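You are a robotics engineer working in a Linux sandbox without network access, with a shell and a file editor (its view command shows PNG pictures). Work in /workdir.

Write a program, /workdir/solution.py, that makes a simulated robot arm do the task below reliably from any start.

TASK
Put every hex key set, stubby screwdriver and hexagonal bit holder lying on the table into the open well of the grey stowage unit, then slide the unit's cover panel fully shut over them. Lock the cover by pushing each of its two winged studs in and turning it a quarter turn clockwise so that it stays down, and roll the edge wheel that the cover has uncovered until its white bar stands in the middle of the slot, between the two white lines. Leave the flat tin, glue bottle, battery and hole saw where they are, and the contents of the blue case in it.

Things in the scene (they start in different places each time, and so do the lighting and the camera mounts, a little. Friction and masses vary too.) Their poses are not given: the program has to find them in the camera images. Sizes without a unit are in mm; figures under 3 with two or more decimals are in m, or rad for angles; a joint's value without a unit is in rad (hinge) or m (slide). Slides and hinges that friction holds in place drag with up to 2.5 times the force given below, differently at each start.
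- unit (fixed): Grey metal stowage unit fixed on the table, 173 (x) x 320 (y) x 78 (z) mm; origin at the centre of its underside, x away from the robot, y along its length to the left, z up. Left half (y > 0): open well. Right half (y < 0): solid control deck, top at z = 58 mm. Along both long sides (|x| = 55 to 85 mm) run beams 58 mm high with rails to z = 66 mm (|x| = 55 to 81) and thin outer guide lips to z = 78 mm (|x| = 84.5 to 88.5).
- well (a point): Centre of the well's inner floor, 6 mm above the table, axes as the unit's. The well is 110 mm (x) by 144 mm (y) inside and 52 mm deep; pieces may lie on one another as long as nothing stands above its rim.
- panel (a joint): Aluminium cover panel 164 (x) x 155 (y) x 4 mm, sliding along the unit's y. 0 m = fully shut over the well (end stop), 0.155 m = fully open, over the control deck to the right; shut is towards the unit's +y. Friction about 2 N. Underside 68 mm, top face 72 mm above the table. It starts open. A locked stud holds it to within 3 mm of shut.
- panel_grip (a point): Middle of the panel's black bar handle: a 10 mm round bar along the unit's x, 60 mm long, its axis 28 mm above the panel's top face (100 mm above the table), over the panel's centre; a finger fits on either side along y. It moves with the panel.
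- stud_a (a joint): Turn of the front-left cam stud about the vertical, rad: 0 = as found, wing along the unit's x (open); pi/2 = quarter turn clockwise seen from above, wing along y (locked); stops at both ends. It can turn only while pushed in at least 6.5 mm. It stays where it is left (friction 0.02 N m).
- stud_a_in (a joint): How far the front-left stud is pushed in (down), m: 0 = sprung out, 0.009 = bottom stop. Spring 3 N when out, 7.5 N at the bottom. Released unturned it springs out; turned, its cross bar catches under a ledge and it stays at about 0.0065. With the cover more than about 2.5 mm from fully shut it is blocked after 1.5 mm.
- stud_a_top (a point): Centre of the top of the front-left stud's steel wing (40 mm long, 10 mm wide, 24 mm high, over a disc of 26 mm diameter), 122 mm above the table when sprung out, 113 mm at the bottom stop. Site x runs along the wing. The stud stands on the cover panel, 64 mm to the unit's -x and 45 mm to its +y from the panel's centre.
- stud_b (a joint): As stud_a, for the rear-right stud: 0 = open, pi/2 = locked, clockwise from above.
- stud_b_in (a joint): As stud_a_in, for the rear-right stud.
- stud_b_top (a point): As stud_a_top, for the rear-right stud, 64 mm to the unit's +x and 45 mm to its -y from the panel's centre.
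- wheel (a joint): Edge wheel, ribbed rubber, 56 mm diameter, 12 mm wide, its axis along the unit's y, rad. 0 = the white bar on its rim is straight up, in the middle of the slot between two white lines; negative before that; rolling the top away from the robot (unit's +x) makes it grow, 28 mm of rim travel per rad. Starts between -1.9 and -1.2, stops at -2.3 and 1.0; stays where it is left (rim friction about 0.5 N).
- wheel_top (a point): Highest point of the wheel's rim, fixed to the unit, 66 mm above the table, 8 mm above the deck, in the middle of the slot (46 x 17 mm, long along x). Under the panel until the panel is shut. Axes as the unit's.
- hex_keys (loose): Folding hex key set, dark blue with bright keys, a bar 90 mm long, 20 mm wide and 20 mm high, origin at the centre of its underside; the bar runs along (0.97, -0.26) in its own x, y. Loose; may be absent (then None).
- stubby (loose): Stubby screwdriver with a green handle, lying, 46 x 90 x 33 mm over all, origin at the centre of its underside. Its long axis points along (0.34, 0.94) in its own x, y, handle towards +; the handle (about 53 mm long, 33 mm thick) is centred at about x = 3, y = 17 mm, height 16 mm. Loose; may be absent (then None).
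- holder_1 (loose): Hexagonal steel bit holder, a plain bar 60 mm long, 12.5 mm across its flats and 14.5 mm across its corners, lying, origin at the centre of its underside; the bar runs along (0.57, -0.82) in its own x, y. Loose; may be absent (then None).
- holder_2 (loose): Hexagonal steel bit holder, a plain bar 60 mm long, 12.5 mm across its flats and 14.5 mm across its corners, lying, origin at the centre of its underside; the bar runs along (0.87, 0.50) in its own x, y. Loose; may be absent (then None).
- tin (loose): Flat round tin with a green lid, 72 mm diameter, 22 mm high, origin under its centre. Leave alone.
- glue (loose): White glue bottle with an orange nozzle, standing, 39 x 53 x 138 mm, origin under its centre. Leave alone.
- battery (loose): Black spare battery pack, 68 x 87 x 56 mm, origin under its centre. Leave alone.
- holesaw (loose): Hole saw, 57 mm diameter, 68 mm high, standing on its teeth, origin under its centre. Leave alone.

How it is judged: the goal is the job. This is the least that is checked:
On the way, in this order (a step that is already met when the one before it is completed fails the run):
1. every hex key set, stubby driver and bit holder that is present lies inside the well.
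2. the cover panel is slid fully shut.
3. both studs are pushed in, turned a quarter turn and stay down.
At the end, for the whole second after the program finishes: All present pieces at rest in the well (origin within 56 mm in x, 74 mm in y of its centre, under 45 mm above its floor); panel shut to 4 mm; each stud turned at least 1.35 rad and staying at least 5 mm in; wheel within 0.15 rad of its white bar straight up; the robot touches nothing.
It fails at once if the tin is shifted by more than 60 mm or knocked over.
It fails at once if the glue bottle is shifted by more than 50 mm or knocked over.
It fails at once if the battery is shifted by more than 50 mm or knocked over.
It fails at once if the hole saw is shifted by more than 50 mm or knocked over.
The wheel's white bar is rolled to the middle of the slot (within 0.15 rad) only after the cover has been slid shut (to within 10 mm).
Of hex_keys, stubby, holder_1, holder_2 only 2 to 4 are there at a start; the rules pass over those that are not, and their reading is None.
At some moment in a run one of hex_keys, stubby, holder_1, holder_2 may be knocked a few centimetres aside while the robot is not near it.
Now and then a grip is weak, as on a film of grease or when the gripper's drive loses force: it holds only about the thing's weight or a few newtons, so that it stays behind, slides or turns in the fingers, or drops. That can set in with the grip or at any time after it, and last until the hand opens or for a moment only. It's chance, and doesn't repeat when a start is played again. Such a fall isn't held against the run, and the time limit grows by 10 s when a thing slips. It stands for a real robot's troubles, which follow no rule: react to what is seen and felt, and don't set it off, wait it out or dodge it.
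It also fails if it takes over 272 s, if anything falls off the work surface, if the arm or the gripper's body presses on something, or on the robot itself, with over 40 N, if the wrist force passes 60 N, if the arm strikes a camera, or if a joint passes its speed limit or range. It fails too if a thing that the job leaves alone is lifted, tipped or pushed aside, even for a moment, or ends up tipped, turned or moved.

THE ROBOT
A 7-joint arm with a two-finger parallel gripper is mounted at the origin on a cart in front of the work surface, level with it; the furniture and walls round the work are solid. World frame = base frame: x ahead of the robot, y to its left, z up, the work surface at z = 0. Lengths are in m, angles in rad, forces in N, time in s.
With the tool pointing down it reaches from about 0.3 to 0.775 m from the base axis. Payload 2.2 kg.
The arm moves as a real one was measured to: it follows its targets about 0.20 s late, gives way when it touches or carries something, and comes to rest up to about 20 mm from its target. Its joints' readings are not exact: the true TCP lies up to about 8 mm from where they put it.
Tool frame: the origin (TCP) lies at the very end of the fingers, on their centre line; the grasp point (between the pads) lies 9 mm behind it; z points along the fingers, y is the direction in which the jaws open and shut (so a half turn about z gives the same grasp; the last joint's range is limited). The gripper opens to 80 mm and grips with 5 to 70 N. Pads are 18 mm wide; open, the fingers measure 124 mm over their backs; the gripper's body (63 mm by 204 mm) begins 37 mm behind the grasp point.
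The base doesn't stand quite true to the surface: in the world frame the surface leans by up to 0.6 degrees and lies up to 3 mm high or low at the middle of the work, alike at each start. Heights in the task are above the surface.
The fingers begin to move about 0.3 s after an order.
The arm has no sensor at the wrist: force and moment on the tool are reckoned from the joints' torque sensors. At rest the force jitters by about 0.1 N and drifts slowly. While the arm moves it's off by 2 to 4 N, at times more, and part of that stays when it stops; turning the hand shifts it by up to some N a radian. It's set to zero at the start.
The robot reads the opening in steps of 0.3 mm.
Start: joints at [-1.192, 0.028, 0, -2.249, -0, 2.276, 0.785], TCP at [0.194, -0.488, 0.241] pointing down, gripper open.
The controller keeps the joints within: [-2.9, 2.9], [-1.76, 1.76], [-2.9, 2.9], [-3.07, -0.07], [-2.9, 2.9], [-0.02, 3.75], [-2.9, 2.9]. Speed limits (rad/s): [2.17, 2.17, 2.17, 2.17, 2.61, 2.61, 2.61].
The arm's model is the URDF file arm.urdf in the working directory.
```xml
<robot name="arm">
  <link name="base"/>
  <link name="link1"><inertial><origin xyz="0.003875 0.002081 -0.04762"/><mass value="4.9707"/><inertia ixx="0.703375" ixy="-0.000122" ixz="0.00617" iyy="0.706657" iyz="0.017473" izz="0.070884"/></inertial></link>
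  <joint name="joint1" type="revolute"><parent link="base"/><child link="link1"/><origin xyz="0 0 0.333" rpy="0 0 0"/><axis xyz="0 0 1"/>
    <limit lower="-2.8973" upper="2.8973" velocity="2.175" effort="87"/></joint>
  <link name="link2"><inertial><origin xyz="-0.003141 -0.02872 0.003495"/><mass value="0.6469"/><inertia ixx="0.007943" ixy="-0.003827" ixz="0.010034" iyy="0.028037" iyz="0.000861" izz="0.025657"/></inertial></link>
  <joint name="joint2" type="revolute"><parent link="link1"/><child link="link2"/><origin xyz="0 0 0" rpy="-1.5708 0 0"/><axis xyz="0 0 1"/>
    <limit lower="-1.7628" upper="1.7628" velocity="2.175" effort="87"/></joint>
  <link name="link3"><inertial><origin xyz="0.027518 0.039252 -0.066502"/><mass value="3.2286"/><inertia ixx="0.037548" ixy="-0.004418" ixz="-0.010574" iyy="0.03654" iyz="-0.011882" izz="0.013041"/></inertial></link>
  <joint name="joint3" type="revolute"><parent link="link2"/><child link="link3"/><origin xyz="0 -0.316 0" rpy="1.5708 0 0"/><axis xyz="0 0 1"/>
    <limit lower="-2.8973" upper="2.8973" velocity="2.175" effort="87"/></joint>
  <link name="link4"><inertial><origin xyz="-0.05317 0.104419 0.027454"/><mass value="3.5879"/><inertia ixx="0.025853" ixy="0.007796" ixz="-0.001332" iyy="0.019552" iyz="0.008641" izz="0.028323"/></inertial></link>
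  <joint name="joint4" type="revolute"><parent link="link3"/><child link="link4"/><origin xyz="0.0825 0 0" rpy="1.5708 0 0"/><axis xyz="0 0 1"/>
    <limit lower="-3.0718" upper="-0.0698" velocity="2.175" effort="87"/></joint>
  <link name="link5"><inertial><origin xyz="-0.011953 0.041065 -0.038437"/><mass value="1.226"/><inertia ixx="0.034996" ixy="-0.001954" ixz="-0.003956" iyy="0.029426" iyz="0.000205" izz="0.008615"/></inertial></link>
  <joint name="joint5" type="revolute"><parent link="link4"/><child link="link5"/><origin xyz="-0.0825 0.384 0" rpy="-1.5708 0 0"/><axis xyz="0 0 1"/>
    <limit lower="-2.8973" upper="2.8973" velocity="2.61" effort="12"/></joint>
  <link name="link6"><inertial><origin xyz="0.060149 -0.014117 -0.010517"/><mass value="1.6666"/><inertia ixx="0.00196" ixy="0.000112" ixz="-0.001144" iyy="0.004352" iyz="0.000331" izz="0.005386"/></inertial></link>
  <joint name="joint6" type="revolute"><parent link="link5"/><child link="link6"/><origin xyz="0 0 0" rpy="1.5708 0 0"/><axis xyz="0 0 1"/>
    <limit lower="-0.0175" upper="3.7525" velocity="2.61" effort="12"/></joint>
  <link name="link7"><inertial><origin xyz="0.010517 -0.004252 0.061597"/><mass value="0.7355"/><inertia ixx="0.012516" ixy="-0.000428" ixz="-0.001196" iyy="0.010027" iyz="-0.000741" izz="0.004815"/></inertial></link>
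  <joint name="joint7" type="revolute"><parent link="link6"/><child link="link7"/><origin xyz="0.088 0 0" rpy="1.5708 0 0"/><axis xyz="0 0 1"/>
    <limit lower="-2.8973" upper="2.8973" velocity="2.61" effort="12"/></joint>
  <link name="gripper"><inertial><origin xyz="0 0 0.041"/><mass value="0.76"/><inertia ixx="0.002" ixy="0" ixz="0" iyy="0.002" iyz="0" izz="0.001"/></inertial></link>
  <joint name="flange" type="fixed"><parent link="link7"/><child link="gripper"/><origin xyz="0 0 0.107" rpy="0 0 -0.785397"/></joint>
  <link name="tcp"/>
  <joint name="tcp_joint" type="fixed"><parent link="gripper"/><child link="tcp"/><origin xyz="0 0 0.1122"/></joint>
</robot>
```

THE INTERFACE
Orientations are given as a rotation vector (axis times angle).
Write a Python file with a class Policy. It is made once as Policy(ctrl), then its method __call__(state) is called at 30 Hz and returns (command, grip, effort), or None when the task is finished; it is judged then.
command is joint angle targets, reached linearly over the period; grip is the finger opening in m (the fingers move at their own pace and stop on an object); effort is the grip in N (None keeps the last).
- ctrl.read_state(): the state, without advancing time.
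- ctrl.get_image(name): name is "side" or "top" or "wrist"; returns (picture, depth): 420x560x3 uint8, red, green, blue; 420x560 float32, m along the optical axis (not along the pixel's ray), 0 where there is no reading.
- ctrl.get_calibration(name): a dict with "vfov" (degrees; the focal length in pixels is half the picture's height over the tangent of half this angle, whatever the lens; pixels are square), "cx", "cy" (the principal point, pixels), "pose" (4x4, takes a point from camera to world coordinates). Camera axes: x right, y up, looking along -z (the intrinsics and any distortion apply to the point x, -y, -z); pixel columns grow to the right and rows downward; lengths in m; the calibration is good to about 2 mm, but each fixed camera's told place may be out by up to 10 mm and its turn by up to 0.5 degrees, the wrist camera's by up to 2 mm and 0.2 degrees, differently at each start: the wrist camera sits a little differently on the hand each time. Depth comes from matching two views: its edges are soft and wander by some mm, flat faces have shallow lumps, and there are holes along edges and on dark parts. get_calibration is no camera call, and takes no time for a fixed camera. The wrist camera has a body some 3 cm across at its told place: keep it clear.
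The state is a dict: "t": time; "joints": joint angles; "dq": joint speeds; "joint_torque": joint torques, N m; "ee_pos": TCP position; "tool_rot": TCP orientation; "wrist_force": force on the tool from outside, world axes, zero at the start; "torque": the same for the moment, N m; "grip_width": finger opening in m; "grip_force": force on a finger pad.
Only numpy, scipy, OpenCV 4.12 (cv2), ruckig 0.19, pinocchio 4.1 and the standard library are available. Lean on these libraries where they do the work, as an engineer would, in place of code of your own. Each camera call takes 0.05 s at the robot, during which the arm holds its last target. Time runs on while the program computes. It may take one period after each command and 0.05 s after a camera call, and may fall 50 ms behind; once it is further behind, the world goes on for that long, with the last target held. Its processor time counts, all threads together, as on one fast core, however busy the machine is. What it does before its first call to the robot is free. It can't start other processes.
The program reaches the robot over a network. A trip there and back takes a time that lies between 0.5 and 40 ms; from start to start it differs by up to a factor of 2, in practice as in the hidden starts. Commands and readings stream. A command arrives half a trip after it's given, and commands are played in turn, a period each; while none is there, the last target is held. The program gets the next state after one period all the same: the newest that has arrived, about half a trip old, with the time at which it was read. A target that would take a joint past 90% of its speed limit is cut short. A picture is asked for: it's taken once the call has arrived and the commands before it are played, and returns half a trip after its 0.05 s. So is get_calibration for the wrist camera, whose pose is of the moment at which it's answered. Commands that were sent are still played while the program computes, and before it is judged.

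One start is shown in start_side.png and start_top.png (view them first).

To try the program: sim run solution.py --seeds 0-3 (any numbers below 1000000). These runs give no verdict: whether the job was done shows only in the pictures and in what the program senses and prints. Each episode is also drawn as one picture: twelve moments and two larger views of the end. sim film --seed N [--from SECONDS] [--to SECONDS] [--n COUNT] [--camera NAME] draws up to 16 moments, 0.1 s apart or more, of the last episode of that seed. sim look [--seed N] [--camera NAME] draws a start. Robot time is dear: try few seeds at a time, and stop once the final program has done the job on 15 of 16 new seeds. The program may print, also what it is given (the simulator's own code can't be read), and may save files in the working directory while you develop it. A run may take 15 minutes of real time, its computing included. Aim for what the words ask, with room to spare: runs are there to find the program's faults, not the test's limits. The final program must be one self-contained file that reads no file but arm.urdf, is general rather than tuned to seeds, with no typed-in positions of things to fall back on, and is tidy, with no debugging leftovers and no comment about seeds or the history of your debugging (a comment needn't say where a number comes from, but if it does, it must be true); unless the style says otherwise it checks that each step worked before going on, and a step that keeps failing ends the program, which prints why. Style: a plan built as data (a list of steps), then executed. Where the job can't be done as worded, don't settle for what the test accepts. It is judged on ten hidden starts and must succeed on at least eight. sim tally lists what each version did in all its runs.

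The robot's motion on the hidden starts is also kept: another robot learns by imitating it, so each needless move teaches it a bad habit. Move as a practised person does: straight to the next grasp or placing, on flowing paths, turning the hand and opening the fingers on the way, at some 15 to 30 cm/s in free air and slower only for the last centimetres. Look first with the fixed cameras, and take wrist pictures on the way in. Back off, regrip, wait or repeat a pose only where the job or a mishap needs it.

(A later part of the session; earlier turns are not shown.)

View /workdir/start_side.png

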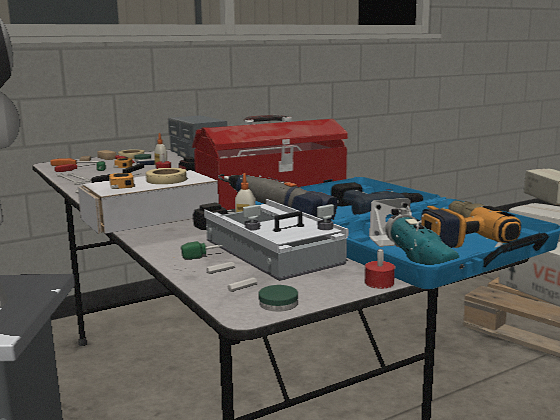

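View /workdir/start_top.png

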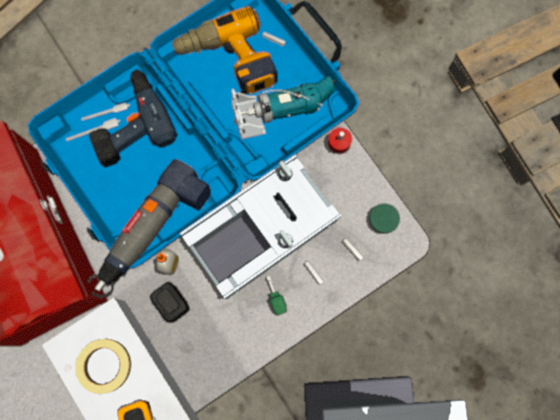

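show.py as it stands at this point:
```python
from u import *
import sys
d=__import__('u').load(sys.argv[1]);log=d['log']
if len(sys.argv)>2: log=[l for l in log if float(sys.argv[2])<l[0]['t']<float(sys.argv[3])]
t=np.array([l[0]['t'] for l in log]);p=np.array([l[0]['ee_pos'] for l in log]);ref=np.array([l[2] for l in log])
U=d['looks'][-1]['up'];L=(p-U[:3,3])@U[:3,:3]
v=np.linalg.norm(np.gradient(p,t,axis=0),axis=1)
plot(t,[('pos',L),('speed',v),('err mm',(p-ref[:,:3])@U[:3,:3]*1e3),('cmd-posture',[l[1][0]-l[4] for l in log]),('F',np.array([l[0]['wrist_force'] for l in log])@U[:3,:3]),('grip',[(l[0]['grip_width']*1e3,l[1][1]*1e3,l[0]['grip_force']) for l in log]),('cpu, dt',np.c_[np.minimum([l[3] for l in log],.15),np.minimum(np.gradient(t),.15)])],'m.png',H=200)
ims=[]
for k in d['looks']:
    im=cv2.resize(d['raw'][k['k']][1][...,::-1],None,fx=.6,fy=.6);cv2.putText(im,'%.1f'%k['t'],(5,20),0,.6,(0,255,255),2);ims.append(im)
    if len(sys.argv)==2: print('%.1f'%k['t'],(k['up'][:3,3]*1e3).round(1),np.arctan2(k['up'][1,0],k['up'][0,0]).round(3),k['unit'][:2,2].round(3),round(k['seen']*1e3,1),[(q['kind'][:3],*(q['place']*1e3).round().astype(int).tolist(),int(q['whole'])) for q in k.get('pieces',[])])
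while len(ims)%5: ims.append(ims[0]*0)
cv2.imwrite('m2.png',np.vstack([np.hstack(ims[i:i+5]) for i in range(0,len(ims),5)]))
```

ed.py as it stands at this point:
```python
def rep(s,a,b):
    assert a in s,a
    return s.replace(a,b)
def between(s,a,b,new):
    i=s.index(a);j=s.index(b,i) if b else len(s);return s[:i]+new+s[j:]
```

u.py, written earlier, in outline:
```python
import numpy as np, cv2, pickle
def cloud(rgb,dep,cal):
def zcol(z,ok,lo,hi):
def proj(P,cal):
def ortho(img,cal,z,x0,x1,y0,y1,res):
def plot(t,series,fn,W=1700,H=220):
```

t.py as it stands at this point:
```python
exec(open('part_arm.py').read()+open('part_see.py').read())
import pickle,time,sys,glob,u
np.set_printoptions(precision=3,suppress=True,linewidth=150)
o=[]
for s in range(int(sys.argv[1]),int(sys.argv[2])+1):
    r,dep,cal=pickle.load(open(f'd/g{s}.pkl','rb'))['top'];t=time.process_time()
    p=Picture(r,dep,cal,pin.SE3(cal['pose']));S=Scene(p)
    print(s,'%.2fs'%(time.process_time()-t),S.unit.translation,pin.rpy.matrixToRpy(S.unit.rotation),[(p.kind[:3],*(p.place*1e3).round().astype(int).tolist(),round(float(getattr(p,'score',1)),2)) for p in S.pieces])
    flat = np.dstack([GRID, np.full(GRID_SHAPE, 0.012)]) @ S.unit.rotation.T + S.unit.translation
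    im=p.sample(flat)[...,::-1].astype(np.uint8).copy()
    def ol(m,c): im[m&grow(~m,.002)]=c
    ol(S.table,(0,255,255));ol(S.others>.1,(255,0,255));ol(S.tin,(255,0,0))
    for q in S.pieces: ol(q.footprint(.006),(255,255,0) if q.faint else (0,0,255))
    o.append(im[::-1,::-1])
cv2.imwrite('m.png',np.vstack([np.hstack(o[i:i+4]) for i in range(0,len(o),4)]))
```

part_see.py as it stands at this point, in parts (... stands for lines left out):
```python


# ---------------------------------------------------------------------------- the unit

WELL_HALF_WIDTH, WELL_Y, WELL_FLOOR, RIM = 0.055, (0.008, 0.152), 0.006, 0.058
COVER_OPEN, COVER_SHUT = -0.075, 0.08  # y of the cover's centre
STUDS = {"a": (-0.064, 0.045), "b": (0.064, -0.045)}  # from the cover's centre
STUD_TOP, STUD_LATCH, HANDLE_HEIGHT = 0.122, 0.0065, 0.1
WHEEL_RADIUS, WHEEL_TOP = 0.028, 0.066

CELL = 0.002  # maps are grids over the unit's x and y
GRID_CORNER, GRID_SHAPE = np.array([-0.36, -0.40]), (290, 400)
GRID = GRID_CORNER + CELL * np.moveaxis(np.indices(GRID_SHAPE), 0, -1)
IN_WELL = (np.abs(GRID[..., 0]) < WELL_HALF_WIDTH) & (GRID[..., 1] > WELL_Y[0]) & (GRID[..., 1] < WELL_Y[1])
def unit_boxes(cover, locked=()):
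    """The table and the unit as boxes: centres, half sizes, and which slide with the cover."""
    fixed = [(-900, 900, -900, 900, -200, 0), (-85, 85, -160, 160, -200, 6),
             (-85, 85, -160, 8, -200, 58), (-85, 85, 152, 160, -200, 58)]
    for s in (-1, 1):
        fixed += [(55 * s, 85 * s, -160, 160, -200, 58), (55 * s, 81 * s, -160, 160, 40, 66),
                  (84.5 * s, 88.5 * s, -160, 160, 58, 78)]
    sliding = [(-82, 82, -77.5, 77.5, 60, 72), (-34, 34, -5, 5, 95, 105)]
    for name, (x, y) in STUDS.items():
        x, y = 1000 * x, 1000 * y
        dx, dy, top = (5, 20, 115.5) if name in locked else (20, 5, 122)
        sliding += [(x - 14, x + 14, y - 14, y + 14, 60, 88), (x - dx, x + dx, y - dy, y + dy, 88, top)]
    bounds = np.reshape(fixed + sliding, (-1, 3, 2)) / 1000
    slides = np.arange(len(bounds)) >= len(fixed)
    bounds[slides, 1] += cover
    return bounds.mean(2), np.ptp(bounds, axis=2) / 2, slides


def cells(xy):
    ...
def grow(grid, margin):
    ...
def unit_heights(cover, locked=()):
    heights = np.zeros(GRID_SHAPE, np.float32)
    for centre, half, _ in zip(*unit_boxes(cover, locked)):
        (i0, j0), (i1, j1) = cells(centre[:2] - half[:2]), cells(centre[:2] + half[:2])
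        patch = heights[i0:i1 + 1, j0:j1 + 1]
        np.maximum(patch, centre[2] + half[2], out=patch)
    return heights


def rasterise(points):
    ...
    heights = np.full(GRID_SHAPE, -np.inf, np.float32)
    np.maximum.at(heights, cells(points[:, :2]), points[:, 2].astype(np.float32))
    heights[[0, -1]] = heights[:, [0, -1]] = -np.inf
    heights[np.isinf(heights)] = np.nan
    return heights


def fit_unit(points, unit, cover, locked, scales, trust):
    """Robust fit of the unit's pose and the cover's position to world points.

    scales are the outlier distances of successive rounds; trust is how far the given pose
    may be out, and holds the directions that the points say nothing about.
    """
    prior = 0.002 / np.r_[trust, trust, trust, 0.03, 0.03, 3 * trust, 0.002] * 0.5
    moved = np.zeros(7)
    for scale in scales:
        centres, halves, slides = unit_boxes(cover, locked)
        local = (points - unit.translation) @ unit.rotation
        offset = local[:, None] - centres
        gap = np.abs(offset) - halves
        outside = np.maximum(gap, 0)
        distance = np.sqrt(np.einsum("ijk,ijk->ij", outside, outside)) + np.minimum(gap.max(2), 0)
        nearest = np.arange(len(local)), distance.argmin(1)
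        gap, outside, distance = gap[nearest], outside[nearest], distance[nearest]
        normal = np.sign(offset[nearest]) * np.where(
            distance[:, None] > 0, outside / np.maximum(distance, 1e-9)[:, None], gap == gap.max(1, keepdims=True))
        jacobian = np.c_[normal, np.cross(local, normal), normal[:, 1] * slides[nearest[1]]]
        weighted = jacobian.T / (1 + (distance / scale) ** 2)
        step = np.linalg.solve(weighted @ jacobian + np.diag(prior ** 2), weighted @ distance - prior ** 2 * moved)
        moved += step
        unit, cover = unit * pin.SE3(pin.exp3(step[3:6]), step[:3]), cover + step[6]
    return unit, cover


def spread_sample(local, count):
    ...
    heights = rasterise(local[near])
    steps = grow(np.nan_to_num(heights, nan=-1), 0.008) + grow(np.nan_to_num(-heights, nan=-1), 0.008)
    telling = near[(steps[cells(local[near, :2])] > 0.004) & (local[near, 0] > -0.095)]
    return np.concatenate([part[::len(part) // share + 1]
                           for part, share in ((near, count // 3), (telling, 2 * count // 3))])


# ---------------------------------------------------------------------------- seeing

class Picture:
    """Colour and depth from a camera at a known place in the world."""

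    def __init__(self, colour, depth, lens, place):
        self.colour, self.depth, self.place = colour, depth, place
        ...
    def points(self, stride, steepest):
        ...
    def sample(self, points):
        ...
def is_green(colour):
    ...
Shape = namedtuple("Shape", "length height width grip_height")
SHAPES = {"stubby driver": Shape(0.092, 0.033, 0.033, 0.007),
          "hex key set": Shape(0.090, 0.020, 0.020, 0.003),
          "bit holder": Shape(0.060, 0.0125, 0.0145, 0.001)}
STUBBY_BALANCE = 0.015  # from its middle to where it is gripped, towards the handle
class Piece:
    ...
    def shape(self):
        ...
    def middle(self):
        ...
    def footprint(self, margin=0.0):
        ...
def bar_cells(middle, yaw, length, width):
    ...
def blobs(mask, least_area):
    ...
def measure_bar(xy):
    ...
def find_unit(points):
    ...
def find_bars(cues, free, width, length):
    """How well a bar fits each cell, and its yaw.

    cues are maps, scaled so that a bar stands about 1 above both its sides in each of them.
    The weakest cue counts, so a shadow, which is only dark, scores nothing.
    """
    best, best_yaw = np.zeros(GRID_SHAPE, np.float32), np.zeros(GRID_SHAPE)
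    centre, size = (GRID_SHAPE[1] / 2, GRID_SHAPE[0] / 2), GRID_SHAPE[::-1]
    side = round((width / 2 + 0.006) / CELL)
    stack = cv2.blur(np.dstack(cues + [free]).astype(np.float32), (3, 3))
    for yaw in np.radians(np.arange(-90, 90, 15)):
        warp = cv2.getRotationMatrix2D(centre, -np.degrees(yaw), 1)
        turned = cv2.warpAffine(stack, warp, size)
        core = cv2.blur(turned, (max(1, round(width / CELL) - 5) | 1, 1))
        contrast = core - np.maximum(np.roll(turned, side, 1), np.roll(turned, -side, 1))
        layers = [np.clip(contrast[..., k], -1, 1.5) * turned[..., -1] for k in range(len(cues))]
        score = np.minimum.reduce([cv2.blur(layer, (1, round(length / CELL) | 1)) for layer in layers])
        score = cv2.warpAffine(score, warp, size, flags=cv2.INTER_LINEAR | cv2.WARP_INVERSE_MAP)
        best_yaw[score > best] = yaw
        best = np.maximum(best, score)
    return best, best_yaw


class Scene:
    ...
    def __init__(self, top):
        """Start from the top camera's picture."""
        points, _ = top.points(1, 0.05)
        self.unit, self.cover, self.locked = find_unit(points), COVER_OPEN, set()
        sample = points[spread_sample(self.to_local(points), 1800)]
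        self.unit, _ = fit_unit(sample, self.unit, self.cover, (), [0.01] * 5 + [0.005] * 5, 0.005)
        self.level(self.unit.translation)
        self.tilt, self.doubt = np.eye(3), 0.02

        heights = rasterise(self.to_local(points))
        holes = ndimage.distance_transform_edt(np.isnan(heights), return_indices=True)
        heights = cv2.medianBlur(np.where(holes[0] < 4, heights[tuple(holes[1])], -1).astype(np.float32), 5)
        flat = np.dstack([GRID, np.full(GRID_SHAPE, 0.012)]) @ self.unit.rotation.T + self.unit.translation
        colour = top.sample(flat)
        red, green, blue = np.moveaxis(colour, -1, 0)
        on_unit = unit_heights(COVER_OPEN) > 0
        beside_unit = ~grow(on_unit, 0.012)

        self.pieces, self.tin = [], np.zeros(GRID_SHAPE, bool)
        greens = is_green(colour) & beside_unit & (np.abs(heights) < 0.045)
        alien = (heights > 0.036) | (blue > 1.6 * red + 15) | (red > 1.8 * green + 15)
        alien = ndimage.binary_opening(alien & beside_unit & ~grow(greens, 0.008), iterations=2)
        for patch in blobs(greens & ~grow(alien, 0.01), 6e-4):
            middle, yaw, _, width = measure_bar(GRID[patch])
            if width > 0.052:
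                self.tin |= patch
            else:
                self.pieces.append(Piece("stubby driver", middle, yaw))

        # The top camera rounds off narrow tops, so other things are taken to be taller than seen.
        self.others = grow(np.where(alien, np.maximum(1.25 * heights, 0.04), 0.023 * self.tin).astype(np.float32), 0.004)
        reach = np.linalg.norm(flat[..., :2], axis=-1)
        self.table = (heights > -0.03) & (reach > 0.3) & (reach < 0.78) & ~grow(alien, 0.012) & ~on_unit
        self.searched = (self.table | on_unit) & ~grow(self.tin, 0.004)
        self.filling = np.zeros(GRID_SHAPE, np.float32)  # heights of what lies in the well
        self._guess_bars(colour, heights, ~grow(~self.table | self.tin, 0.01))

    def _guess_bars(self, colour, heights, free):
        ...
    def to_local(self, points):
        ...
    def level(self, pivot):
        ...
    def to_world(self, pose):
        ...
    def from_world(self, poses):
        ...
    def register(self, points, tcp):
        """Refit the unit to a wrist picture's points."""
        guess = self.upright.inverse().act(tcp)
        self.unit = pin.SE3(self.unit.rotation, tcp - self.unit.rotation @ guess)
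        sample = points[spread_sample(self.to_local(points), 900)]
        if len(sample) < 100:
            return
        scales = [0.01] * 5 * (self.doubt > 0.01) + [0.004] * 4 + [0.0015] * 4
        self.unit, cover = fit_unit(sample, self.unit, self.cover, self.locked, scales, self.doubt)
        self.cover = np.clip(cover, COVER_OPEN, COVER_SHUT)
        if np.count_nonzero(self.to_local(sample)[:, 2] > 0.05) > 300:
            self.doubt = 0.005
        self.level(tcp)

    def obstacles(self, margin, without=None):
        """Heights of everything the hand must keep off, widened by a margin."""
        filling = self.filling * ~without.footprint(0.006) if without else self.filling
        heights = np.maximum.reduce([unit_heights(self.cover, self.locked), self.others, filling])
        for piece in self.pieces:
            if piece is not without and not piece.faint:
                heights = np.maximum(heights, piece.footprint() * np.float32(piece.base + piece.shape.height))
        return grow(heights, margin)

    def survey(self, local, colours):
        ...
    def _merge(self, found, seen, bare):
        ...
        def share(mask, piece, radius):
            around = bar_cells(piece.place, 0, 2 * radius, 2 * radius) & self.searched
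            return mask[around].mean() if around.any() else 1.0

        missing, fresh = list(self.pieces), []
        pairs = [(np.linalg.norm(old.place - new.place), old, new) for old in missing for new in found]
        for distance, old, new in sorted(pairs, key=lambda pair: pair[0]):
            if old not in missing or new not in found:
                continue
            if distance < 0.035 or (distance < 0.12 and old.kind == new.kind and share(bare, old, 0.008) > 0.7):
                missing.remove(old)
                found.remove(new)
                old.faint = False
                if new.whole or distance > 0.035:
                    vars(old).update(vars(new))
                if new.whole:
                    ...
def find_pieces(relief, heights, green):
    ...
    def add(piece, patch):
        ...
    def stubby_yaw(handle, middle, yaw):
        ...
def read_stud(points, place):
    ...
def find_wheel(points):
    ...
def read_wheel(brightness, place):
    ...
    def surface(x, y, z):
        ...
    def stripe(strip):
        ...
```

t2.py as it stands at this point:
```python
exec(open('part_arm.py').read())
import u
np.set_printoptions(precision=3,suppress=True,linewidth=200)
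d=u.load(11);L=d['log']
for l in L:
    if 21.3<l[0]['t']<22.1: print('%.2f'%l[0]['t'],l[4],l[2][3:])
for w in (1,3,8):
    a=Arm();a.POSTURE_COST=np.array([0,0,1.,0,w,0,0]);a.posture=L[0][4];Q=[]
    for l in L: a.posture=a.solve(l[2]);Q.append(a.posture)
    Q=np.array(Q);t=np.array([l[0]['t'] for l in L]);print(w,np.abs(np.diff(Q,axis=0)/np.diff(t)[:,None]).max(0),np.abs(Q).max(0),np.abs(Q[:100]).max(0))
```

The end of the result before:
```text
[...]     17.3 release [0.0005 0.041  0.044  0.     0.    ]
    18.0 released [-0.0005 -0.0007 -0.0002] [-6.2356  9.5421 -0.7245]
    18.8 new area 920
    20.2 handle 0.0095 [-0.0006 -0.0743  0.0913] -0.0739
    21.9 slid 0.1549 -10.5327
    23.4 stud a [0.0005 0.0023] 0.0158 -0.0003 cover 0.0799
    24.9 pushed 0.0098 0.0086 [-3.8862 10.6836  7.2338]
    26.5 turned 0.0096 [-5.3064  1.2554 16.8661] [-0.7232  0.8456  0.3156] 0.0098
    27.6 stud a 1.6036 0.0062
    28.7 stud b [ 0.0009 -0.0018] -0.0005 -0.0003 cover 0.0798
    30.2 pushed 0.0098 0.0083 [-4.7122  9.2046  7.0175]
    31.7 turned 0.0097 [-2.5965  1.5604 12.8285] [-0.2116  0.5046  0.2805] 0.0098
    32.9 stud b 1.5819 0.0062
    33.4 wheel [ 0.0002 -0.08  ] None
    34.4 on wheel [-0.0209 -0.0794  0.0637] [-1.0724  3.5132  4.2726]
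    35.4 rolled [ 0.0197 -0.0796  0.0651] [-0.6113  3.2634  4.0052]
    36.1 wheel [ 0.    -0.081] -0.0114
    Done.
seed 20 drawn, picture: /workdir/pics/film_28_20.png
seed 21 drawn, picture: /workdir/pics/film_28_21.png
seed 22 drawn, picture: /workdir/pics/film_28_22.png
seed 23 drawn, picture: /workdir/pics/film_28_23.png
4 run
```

```bash
cd /workdir; python3 show.py 20 | head -14;  python3 show.py 22
```

View /workdir/m2.png

```text
3.9 [560.6 207.5   0.7] 0.311 [-0.021  0.014] -75.0 [('stu', -175, 185, 1), ('bit', -121, -23, 1)]
4.6 [5.914e+02 2.289e+02 5.000e-01] 0.515 [-0.016  0.01 ] -75.0 [('stu', -170, 216, 1), ('bit', -121, -23, 1)]
7.1 [590.6 222.2   1.3] 0.467 [-0.019  0.013] -75.0 [('bit', -121, -23, 1)]
8.7 [588.4 223.9   1.9] 0.47 [-0.019  0.016] -75.0 [('bit', -121, -23, 1)]
9.4 [590.2 226.5   2.6] 0.447 [-0.009  0.   ] -74.4 [('bit', -152, -8, 1), ('hex', -110, -101, 0)]
12.3 [589.4 224.1   2.2] 0.469 [-0.016  0.012] -74.2 [('hex', -110, -101, 0)]
14.0 [589.1 223.8   2.4] 0.467 [-0.017  0.018] -74.3 [('hex', -110, -101, 0)]
14.8 [589.3 225.8   3.2] 0.471 [-0.01   0.004] -73.7 [('hex', -110, -101, 0)]
15.6 [589.4 225.5   3.2] 0.471 [-0.008  0.006] -73.8 [('hex', -110, -101, 0)]
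16.6 [590.  225.    3.7] 0.47 [-0.008  0.009] -74.0 [('hex', -143, -98, 1)]
20.9 [589.3 223.6   2.4] 0.467 [-0.019  0.018] -73.6 []
22.5 [588.8 223.9   2.2] 0.468 [-0.018  0.018] -74.1 []
23.1 [590.6 223.9   3.3] 0.464 [-0.015  0.021] -74.3 []
27.2 [592.2 224.2   1.6] 0.495 [-0.019  0.015] 80.0 []
2.8 [546.4 286.7   1.4] 0.581 [-0.013  0.027] -75.0 [('stu', -181, -278, 1), ('bit', -150, -173, 1), ('bit', -148, -58, 0), ('hex', -142, 46, 0)]
3.5 [546.1 286.3   2. ] 0.581 [-0.015  0.024] -75.0 [('stu', -179, -277, 1), ('bit', -148, -173, 1), ('bit', -148, -58, 0), ('hex', -142, 46, 0)]
6.8 [558.  280.1  -1. ] 0.557 [-0.024  0.015] -73.2 [('bit', -148, -173, 1), ('bit', -148, -58, 0), ('hex', -142, 46, 0)]
8.5 [558.1 280.9  -2.6] 0.564 [-0.023  0.014] -74.6 [('bit', -148, -173, 1), ('bit', -148, -58, 0), ('hex', -142, 46, 0)]
9.7 [561.3 280.9   0.7] 0.563 [-0.016  0.012] -74.8 [('bit', -156, -158, 1), ('bit', -153, -57, 1), ('hex', -142, 46, 0)]
12.5 [5.583e+02 2.793e+02 3.000e-01] 0.559 [-0.024  0.016] -75.0 [('bit', -153, -57, 1), ('hex', -142, 46, 0)]
14.1 [ 5.581e+02  2.811e+02 -3.000e-01] 0.559 [-0.023  0.016] -75.0 [('bit', -153, -57, 1), ('hex', -142, 46, 0)]
14.8 [5.597e+02 2.837e+02 4.000e-01] 0.56 [-0.016  0.01 ] -74.6 [('bit', -153, -59, 1), ('hex', -149, 48, 1)]
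17.5 [ 5.585e+02  2.815e+02 -4.000e-01] 0.56 [-0.021  0.015] -75.0 [('hex', -149, 48, 1)]
19.3 [ 5.581e+02  2.815e+02 -2.000e-01] 0.56 [-0.022  0.017] -75.0 [('hex', -149, 48, 1)]
19.9 [558.7 282.   -1.3] 0.563 [-0.016  0.001] -74.8 [('hex', -150, 51, 1)]
22.5 [558.  281.9  -0.6] 0.564 [-0.021  0.011] -75.0 []
24.2 [ 5.582e+02  2.812e+02 -3.000e-01] 0.562 [-0.023  0.016] -75.0 []
24.7 [549.  298.1   0.6] 0.562 [-0.022  0.019] -75.0 []
27.2 [557.7 285.4   0.6] 0.568 [-0.021  0.02 ] -60.0 []
31.6 [559.1 285.4  -1.1] 0.587 [-0.024  0.013] 79.9 []
35.8 [547.6 301.2  -2.1] 0.58 [-0.023  0.013] 60.1 []
37.0 [5.460e+02 3.006e+02 1.000e-01] 0.559 [-0.024  0.019] 58.8 []
41.2 [547.3 302.4  -0.6] 0.551 [-0.023  0.021] 58.9 []
41.7 [5.479e+02 3.017e+02 5.000e-01] 0.559 [-0.022  0.022] 58.7 []
44.7 [558.8 285.8   1.1] 0.56 [-0.02   0.021] 58.7 []
44.8 [559.6 284.8   1.2] 0.559 [-0.019  0.021] 61.5 []
45.0 [559.6 284.8   1.3] 0.56 [-0.019  0.021] 61.5 []
```

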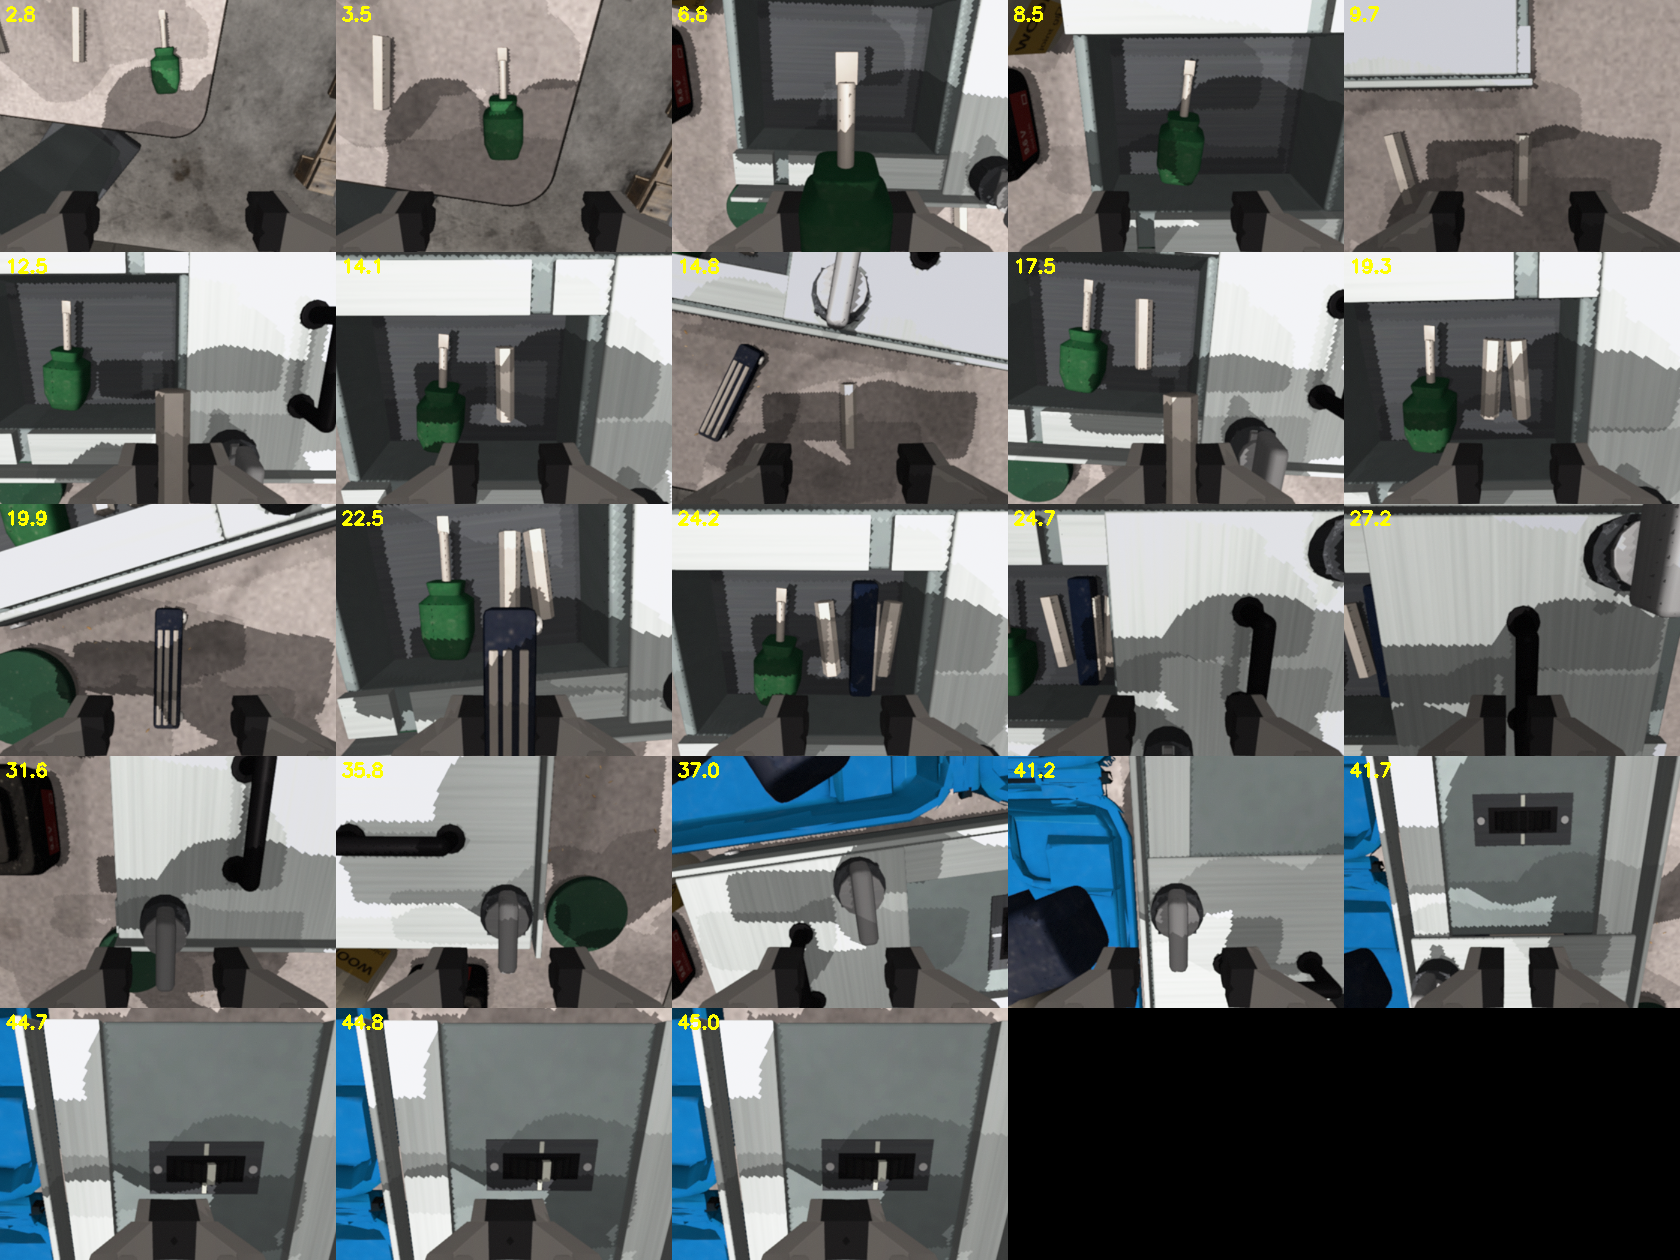

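```bash
cd /workdir; python3 - <<'E'
from ed import *
s=open('part_see.py').read()
s=rep(s,"COVER_OPEN, COVER_SHUT = -0.075, 0.08  # y of the cover's centre","COVER_OPEN, COVER_SHUT = -0.073, 0.08  # y of the cover's centre")
s=rep(s,'centres, half sizes, and which slide with the cover."""','centres and half sizes."""')
s=rep(s,"""    slides = np.arange(len(bounds)) >= len(fixed)
    bounds[slides, 1] += cover
    return bounds.mean(2), np.ptp(bounds, axis=2) / 2, slides""","""    bounds[len(fixed):, 1] += cover
    return bounds.mean(2), np.ptp(bounds, axis=2) / 2""")
s=rep(s,"for centre, half, _ in zip","for centre, half in zip")
s=between(s,"def fit_unit(","# ---------------------------------------------------------------------------- seeing",'''def fit_unit(points, unit, boxes, scales, doubt):
    """Robust fit of the unit's pose to world points, in rounds of shrinking outlier distance.

    The first rounds only level it. doubt is how far the given pose may be out sideways; it
    holds the directions that the points say little about.
    """
    centres, halves = boxes
    moved = np.zeros(6)
    for k, scale in enumerate(scales):
        levelling = k < 2
        prior = np.array([1e4, 1e4, 0.01, 1e-3, 1e-3, 1e4] if levelling else
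                         [(0.008 / doubt) ** 2] * 2 + [0.01, 1e-3, 1e-3, 1.5e-4 / doubt])
        local = (points - unit.translation) @ unit.rotation
        if not levelling:
            local = local[(local[:, 2] < 0.010) | (local[:, 2] > 0.046)]  # loose pieces lie between
        offset = local[:, None] - centres
        gap = np.abs(offset) - halves
        outside = np.maximum(gap, 0)
        distance = np.sqrt(np.einsum("ijk,ijk->ij", outside, outside)) + np.minimum(gap.max(2), 0)
        nearest = np.arange(len(local)), distance.argmin(1)
        gap, outside, distance = gap[nearest], outside[nearest], distance[nearest]
        normal = np.sign(offset[nearest]) * np.where(
            distance[:, None] > 0, outside / np.maximum(distance, 1e-9)[:, None], gap == gap.max(1, keepdims=True))
        jacobian = np.c_[normal, np.cross(local, normal)]
        weighted = jacobian.T / (1 + (distance / scale) ** 2) ** 2
        step = np.linalg.solve(weighted @ jacobian + np.diag(prior), weighted @ distance - prior * moved)
        moved += step
        unit = unit * pin.SE3(pin.exp3(step[3:]), step[:3])
    return unit


def spread_sample(local, count):
    """Indices of points on and around the unit, favouring those near steps in height."""
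    near = np.flatnonzero((local[:, 0] > -0.22) & (local[:, 0] < 0.09) & (np.abs(local[:, 1]) < 0.3)
                          & (np.abs(local[:, 2] - 0.05) < 0.09)
                          & ((local[:, 0] < -0.06) | (np.abs(local[:, 1]) < 0.185)))
    heights = rasterise(local[near])
    steps = grow(np.nan_to_num(heights, nan=-1), 0.008) + grow(np.nan_to_num(-heights, nan=-1), 0.008)
    borders = grow(np.isnan(heights), 0.006) & (heights > 0.046)
    telling = near[((steps > 0.004) | borders)[cells(local[near, :2])] & (local[near, 0] > -0.11)]
    return np.concatenate([part[::len(part) // share + 1]
                           for part, share in ((near, count // 3), (telling, 2 * count // 3))])


''')
s=rep(s,"self.unit, _ = fit_unit(sample, self.unit, self.cover, (), [0.01] * 5 + [0.005] * 5, 0.005)","self.unit = fit_unit(sample, self.unit, unit_boxes(self.cover), [0.025] * 5 + [0.012] * 9, 0.02)")
s=between(s,"        sample = points[spread_sample(self.to_local(points), 900)]","    def obstacles",'''        local = self.to_local(points)
        own = grow(self.others, 0.012)[cells(local[:, :2])] < 0.03
        own |= (np.abs(local[:, 0]) < 0.095) & (np.abs(local[:, 1]) < 0.17)
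        sample = points[own][spread_sample(local[own], 1100)]
        if len(sample) > 100:
            scales = [0.02] * 6 + [0.01] * 3 if self.doubt > 0.01 else [0.008] * 4
            scales += [0.005] * 3 + [0.003] * 3
            self.unit = fit_unit(sample, self.unit, unit_boxes(self.cover, self.locked), scales, self.doubt)
            local = self.to_local(sample)
            if np.count_nonzero(IN_WELL[cells(local[:, :2])] & (np.abs(local[:, 2] - WELL_FLOOR) < 0.002)) > 100:
                self.doubt = 0.005
        self.level(tcp)

''')
s=rep(s,"np.clip(contrast[..., k], -1, 1.5) * turned[..., -1] for","(np.clip(contrast[..., k], -1, 1.5) + 0.5) * turned[..., -1] - 0.5 for")
s=rep(s,"""                if new.whole or distance > 0.035:
                    vars(old).update(vars(new))
""","""                if new.whole or distance > 0.035:
                    vars(old).update(vars(new))
""")
open('part_see.py','w').write(s)
E
cat > rp.py <<'E'
exec(open('part_arm.py').read()+open('part_see.py').read())
import u,sys,copy,time
np.set_printoptions(precision=1,suppress=True,linewidth=220)
rng=np.random.default_rng(0);ims=[]
for seed in sys.argv[1:]:
    d=u.load(seed);_,r,dep=d['raw'][0];g=f'd/g{seed}.pkl'
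    import os
    if not os.path.exists(g): 
        S=copy.deepcopy(S0);S.others[:]=0;S.unit=pin.SE3(d['looks'][2]['unit'])*pin.SE3(pin.rpy.rpyToMatrix(0,0,.02),np.array([.012,-.012,.01]));S.level(S.unit.translation)
    else:
        r,dep,cal=u.pickle.load(open(g,'rb'))['top'];S=Scene(Picture(r,dep,cal,pin.SE3(cal['pose'])));S0=copy.deepcopy(S)
    print('seed',seed,S.upright.translation*1e3,'%.3f'%S.yaw);ns=0
    for k in d['looks']:
        _,r,dep=d['raw'][k['k']];pl=pin.SE3(k['place']);tool=pl*pin.SE3(k['mount']).inverse()
        P,c=Picture(r,dep,k['lens'],pl).points(2,.02);it=(P-tool.translation)@tool.rotation;m=(it[:,0]>.016)|(it[:,2]>.006);P=P[m]
        if k['cover']>0:
            S.cover=COVER_SHUT;ns+=1;S.locked=[set(),{'a'},{'a'},{'a','b'}][min(ns-1,3)]
        T=copy.deepcopy(S);t=time.process_time();S.register(P,tool.translation);t=time.process_time()-t;errs=[]
        for i in range(5):
            Q=copy.deepcopy(S);Q.doubt=T.doubt;sc=.012 if T.doubt>.01 else .003
            Q.unit=Q.unit*pin.SE3(pin.rpy.rpyToMatrix(*rng.normal(0,[.005,.005,sc*1.2])),rng.normal(0,[sc,sc,sc/2]));Q.level(tool.translation);Q.register(P,tool.translation)
            errs.append(np.r_[Q.to_local(tool.translation)-S.to_local(tool.translation),Q.yaw-S.yaw]*1e3)
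        print('%5.1f'%k['t'],S.upright.translation*1e3,'%.3f'%S.yaw,T.doubt,'spread',np.abs(errs).max(0),'%.0fms'%(t*1e3))
        if seed==sys.argv[1] and k['cover']>0:
            H=rasterise(S.to_local(P))-unit_heights(S.cover,S.locked);ims.append(cv2.resize(u.zcol(np.nan_to_num(H),~np.isnan(H),-.01,.01)[110:250,100:310][::-1,::-1],None,fx=4,fy=4,interpolation=0))
cv2.imwrite('m.png',np.vstack([np.hstack(ims[i:i+2]) for i in (0,2,4)]))
E
export OMP_NUM_THREADS=1 OPENBLAS_NUM_THREADS=1; python3 rp.py 20 22 11
```

View /workdir/m.png

```text
seed 20 [584.8 212.2   4.2] 0.501
  3.9 [583.6 213.    0.7] 0.495 0.02 spread [17.   8.3  0.1 27.6] 31ms
  4.6 [589.6 226.1   0.5] 0.493 0.02 spread [ 3.3  4.9  0.1 51.5] 43ms
  7.1 [590.1 223.7   1.3] 0.471 0.02 spread [0.2 1.8 0.  4.5] 36ms
  8.7 [588.8 223.8   1.9] 0.474 0.005 spread [0.1 0.3 0.  7.6] 31ms
  9.4 [589.  224.6   2.6] 0.465 0.005 spread [2.  2.6 0.  4.8] 30ms
 12.3 [589.3 223.9   2.2] 0.469 0.005 spread [0.2 0.7 0.  3.9] 31ms
 14.0 [589.1 223.7   2.4] 0.466 0.005 spread [0.3 0.2 0.  3.4] 33ms
 14.8 [589.9 224.5   3.2] 0.465 0.005 spread [ 3.3  5.2  0.1 14.1] 31ms
 15.6 [590.1 224.6   3.1] 0.467 0.005 spread [ 2.1  0.6  0.  18.8] 33ms
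 16.6 [590.2 224.4   3.7] 0.467 0.005 spread [1.7 0.9 0.1 9.2] 39ms
 20.9 [589.4 223.5   2.3] 0.470 0.005 spread [0.6 0.1 0.1 8.2] 27ms
 22.5 [588.8 223.9   2.2] 0.467 0.005 spread [0.6 0.2 0.1 6.7] 29ms
 23.1 [590.3 224.2   3.3] 0.467 0.005 spread [ 1.9  2.6  0.  18.9] 29ms
 27.2 [588.8 222.3   1.6] 0.469 0.005 spread [ 3.2  3.2  0.  15.3] 29ms
 31.5 [587.2 224.5   1.4] 0.468 0.005 spread [2.8 2.4 0.1 9.4] 28ms
 32.8 [588.4 226.1   2.9] 0.469 0.005 spread [0.7 4.8 0.  9.8] 31ms
 37.0 [588.2 225.8   3. ] 0.467 0.005 spread [2.7 1.1 0.  8.9] 33ms
 37.5 [589.6 225.2   3.5] 0.467 0.005 spread [0.1 1.3 0.1 1.3] 33ms
 40.3 [589.8 225.9   3.8] 0.468 0.005 spread [0.2 1.3 0.  2.7] 35ms
 42.6 [589.8 226.6   3.7] 0.466 0.005 spread [ 0.5  4.7  0.  13.1] 33ms
seed 22 [577.6 274.3  12.1] 0.577
  2.8 [580.5 277.4   1.7] 0.577 0.02 spread [26.8 28.3  0.1 26.1] 23ms
  3.5 [580.1 276.8   2. ] 0.577 0.02 spread [29.8 17.9  0.1 17.7] 23ms
  6.8 [558.2 280.2  -1. ] 0.560 0.02 spread [0.2 0.2 0.  4.1] 41ms
  8.5 [558.3 280.9  -2.7] 0.567 0.005 spread [0.1 0.4 0.  5.4] 27ms
  9.7 [560.3 280.2   0.7] 0.571 0.005 spread [ 2.   2.4  0.  17.1] 34ms
 12.5 [559.2 278.4   0.2] 0.561 0.005 spread [0.3 1.6 0.1 4. ] 31ms
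 14.1 [558.4 280.9  -0.3] 0.560 0.005 spread [0.3 0.3 0.  3.9] 33ms
 14.8 [560.4 281.9   0.4] 0.561 0.005 spread [ 2.5  3.2  0.  14.5] 40ms
 17.5 [559.4 280.6  -0.4] 0.564 0.005 spread [0.3 0.7 0.  3.7] 31ms
 19.3 [558.4 280.8  -0.2] 0.558 0.005 spread [0.5 0.6 0.  4.2] 36ms
 19.9 [559.6 280.3  -1.3] 0.564 0.005 spread [0.9 0.8 0.  8. ] 32ms
 22.5 [558.3 281.5  -0.7] 0.565 0.005 spread [ 0.6  0.3  0.  10.2] 30ms
 24.2 [558.1 280.9  -0.3] 0.559 0.005 spread [0.5 5.  0.1 7.6] 30ms
 24.7 [560.5 280.1   0.5] 0.563 0.005 spread [0.3 1.6 0.1 3.3] 30ms
 27.2 [556.4 287.4   0.5] 0.585 0.005 spread [ 1.4  3.3  0.  10.5] 27ms
 31.6 [556.4 283.2  -1.1] 0.566 0.005 spread [ 0.1  3.1  0.1 25.8] 29ms
 35.8 [557.4 283.   -2.1] 0.559 0.005 spread [ 1.9  1.1  0.  16.7] 27ms
 37.0 [557.3 282.7   0.2] 0.560 0.005 spread [2.3 0.7 0.  4.7] 36ms
 41.2 [557.8 283.8  -0.7] 0.553 0.005 spread [1.4 0.2 0.1 3.3] 33ms
 41.7 [559.  283.9   0.5] 0.560 0.005 spread [0.2 0.7 0.  2.7] 35ms
 44.7 [559.5 284.3   1.1] 0.562 0.005 spread [0.2 3.8 0.  4.4] 31ms
 44.8 [559.6 284.7   1.2] 0.560 0.005 spread [ 1.7  0.9  0.1 23.1] 28ms
 45.0 [559.5 284.6   1.3] 0.561 0.005 spread [0.1 1.4 0.  4.3] 29ms
seed 11 [556.6 248.4  -4.5] 0.531
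  3.0 [573.5 241.1   2.5] 0.538 0.02 spread [ 2.5  2.4  0.1 24.4] 48ms
  3.6 [575.  243.5   1.6] 0.524 0.02 spread [ 2.4  1.3  0.  15. ] 49ms
  6.9 [572.8 244.5  -0.1] 0.508 0.02 spread [ 2.8  1.6  6.8 15.3] 52ms
  8.8 [572.2 244.3  -0.4] 0.509 0.005 spread [0.4 0.4 0.  8.6] 40ms
 10.2 [571.9 243.8  -2.6] 0.502 0.005 spread [ 0.9  3.6  0.  12.5] 39ms
 14.2 [571.7 244.3  -1.2] 0.509 0.005 spread [0.2 0.6 0.  5. ] 37ms
 15.8 [572.6 244.   -2.6] 0.513 0.005 spread [0.1 0.2 0.  4.9] 35ms
 16.9 [574.8 244.6   0.3] 0.513 0.005 spread [2.1 0.8 0.  9.5] 43ms
 19.7 [573.2 244.6  -0.2] 0.511 0.005 spread [ 1.2  0.7  0.  14.3] 39ms
 21.3 [573.  244.6  -0.1] 0.510 0.005 spread [0.3 0.3 0.1 2.8] 37ms
 22.0 [573.6 245.7  -1. ] 0.509 0.005 spread [ 1.4  3.5  0.  12.8] 39ms
 24.8 [573.  245.5  -0.6] 0.513 0.005 spread [0.3 0.3 0.  2.7] 39ms
 26.4 [572.8 244.7  -1.3] 0.509 0.005 spread [0.8 0.4 0.  7.5] 37ms
 26.9 [574.1 245.4   0.7] 0.512 0.005 spread [ 2.1  2.2  0.  16.8] 36ms
 30.9 [572.9 242.8  -1. ] 0.513 0.005 spread [3.4 0.4 0.  3.5] 40ms
 35.1 [572.5 245.8  -1.1] 0.510 0.005 spread [0.7 2.2 0.1 8.2] 40ms
 36.2 [571.9 246.2   0.3] 0.507 0.005 spread [ 5.   2.9  0.  13.6] 39ms
 40.4 [571.9 247.5   0.4] 0.501 0.005 spread [2.8 0.4 0.1 6.2] 36ms
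 40.9 [574.4 248.3   0.8] 0.508 0.005 spread [0.1 1.2 0.  0.8] 40ms
 43.6 [574.9 249.1   1.3] 0.509 0.005 spread [3.1 6.1 0.1 4.3] 42ms
 45.9 [574.7 249.1   1.2] 0.510 0.005 spread [0.4 4.7 0.  9.1] 44ms
```

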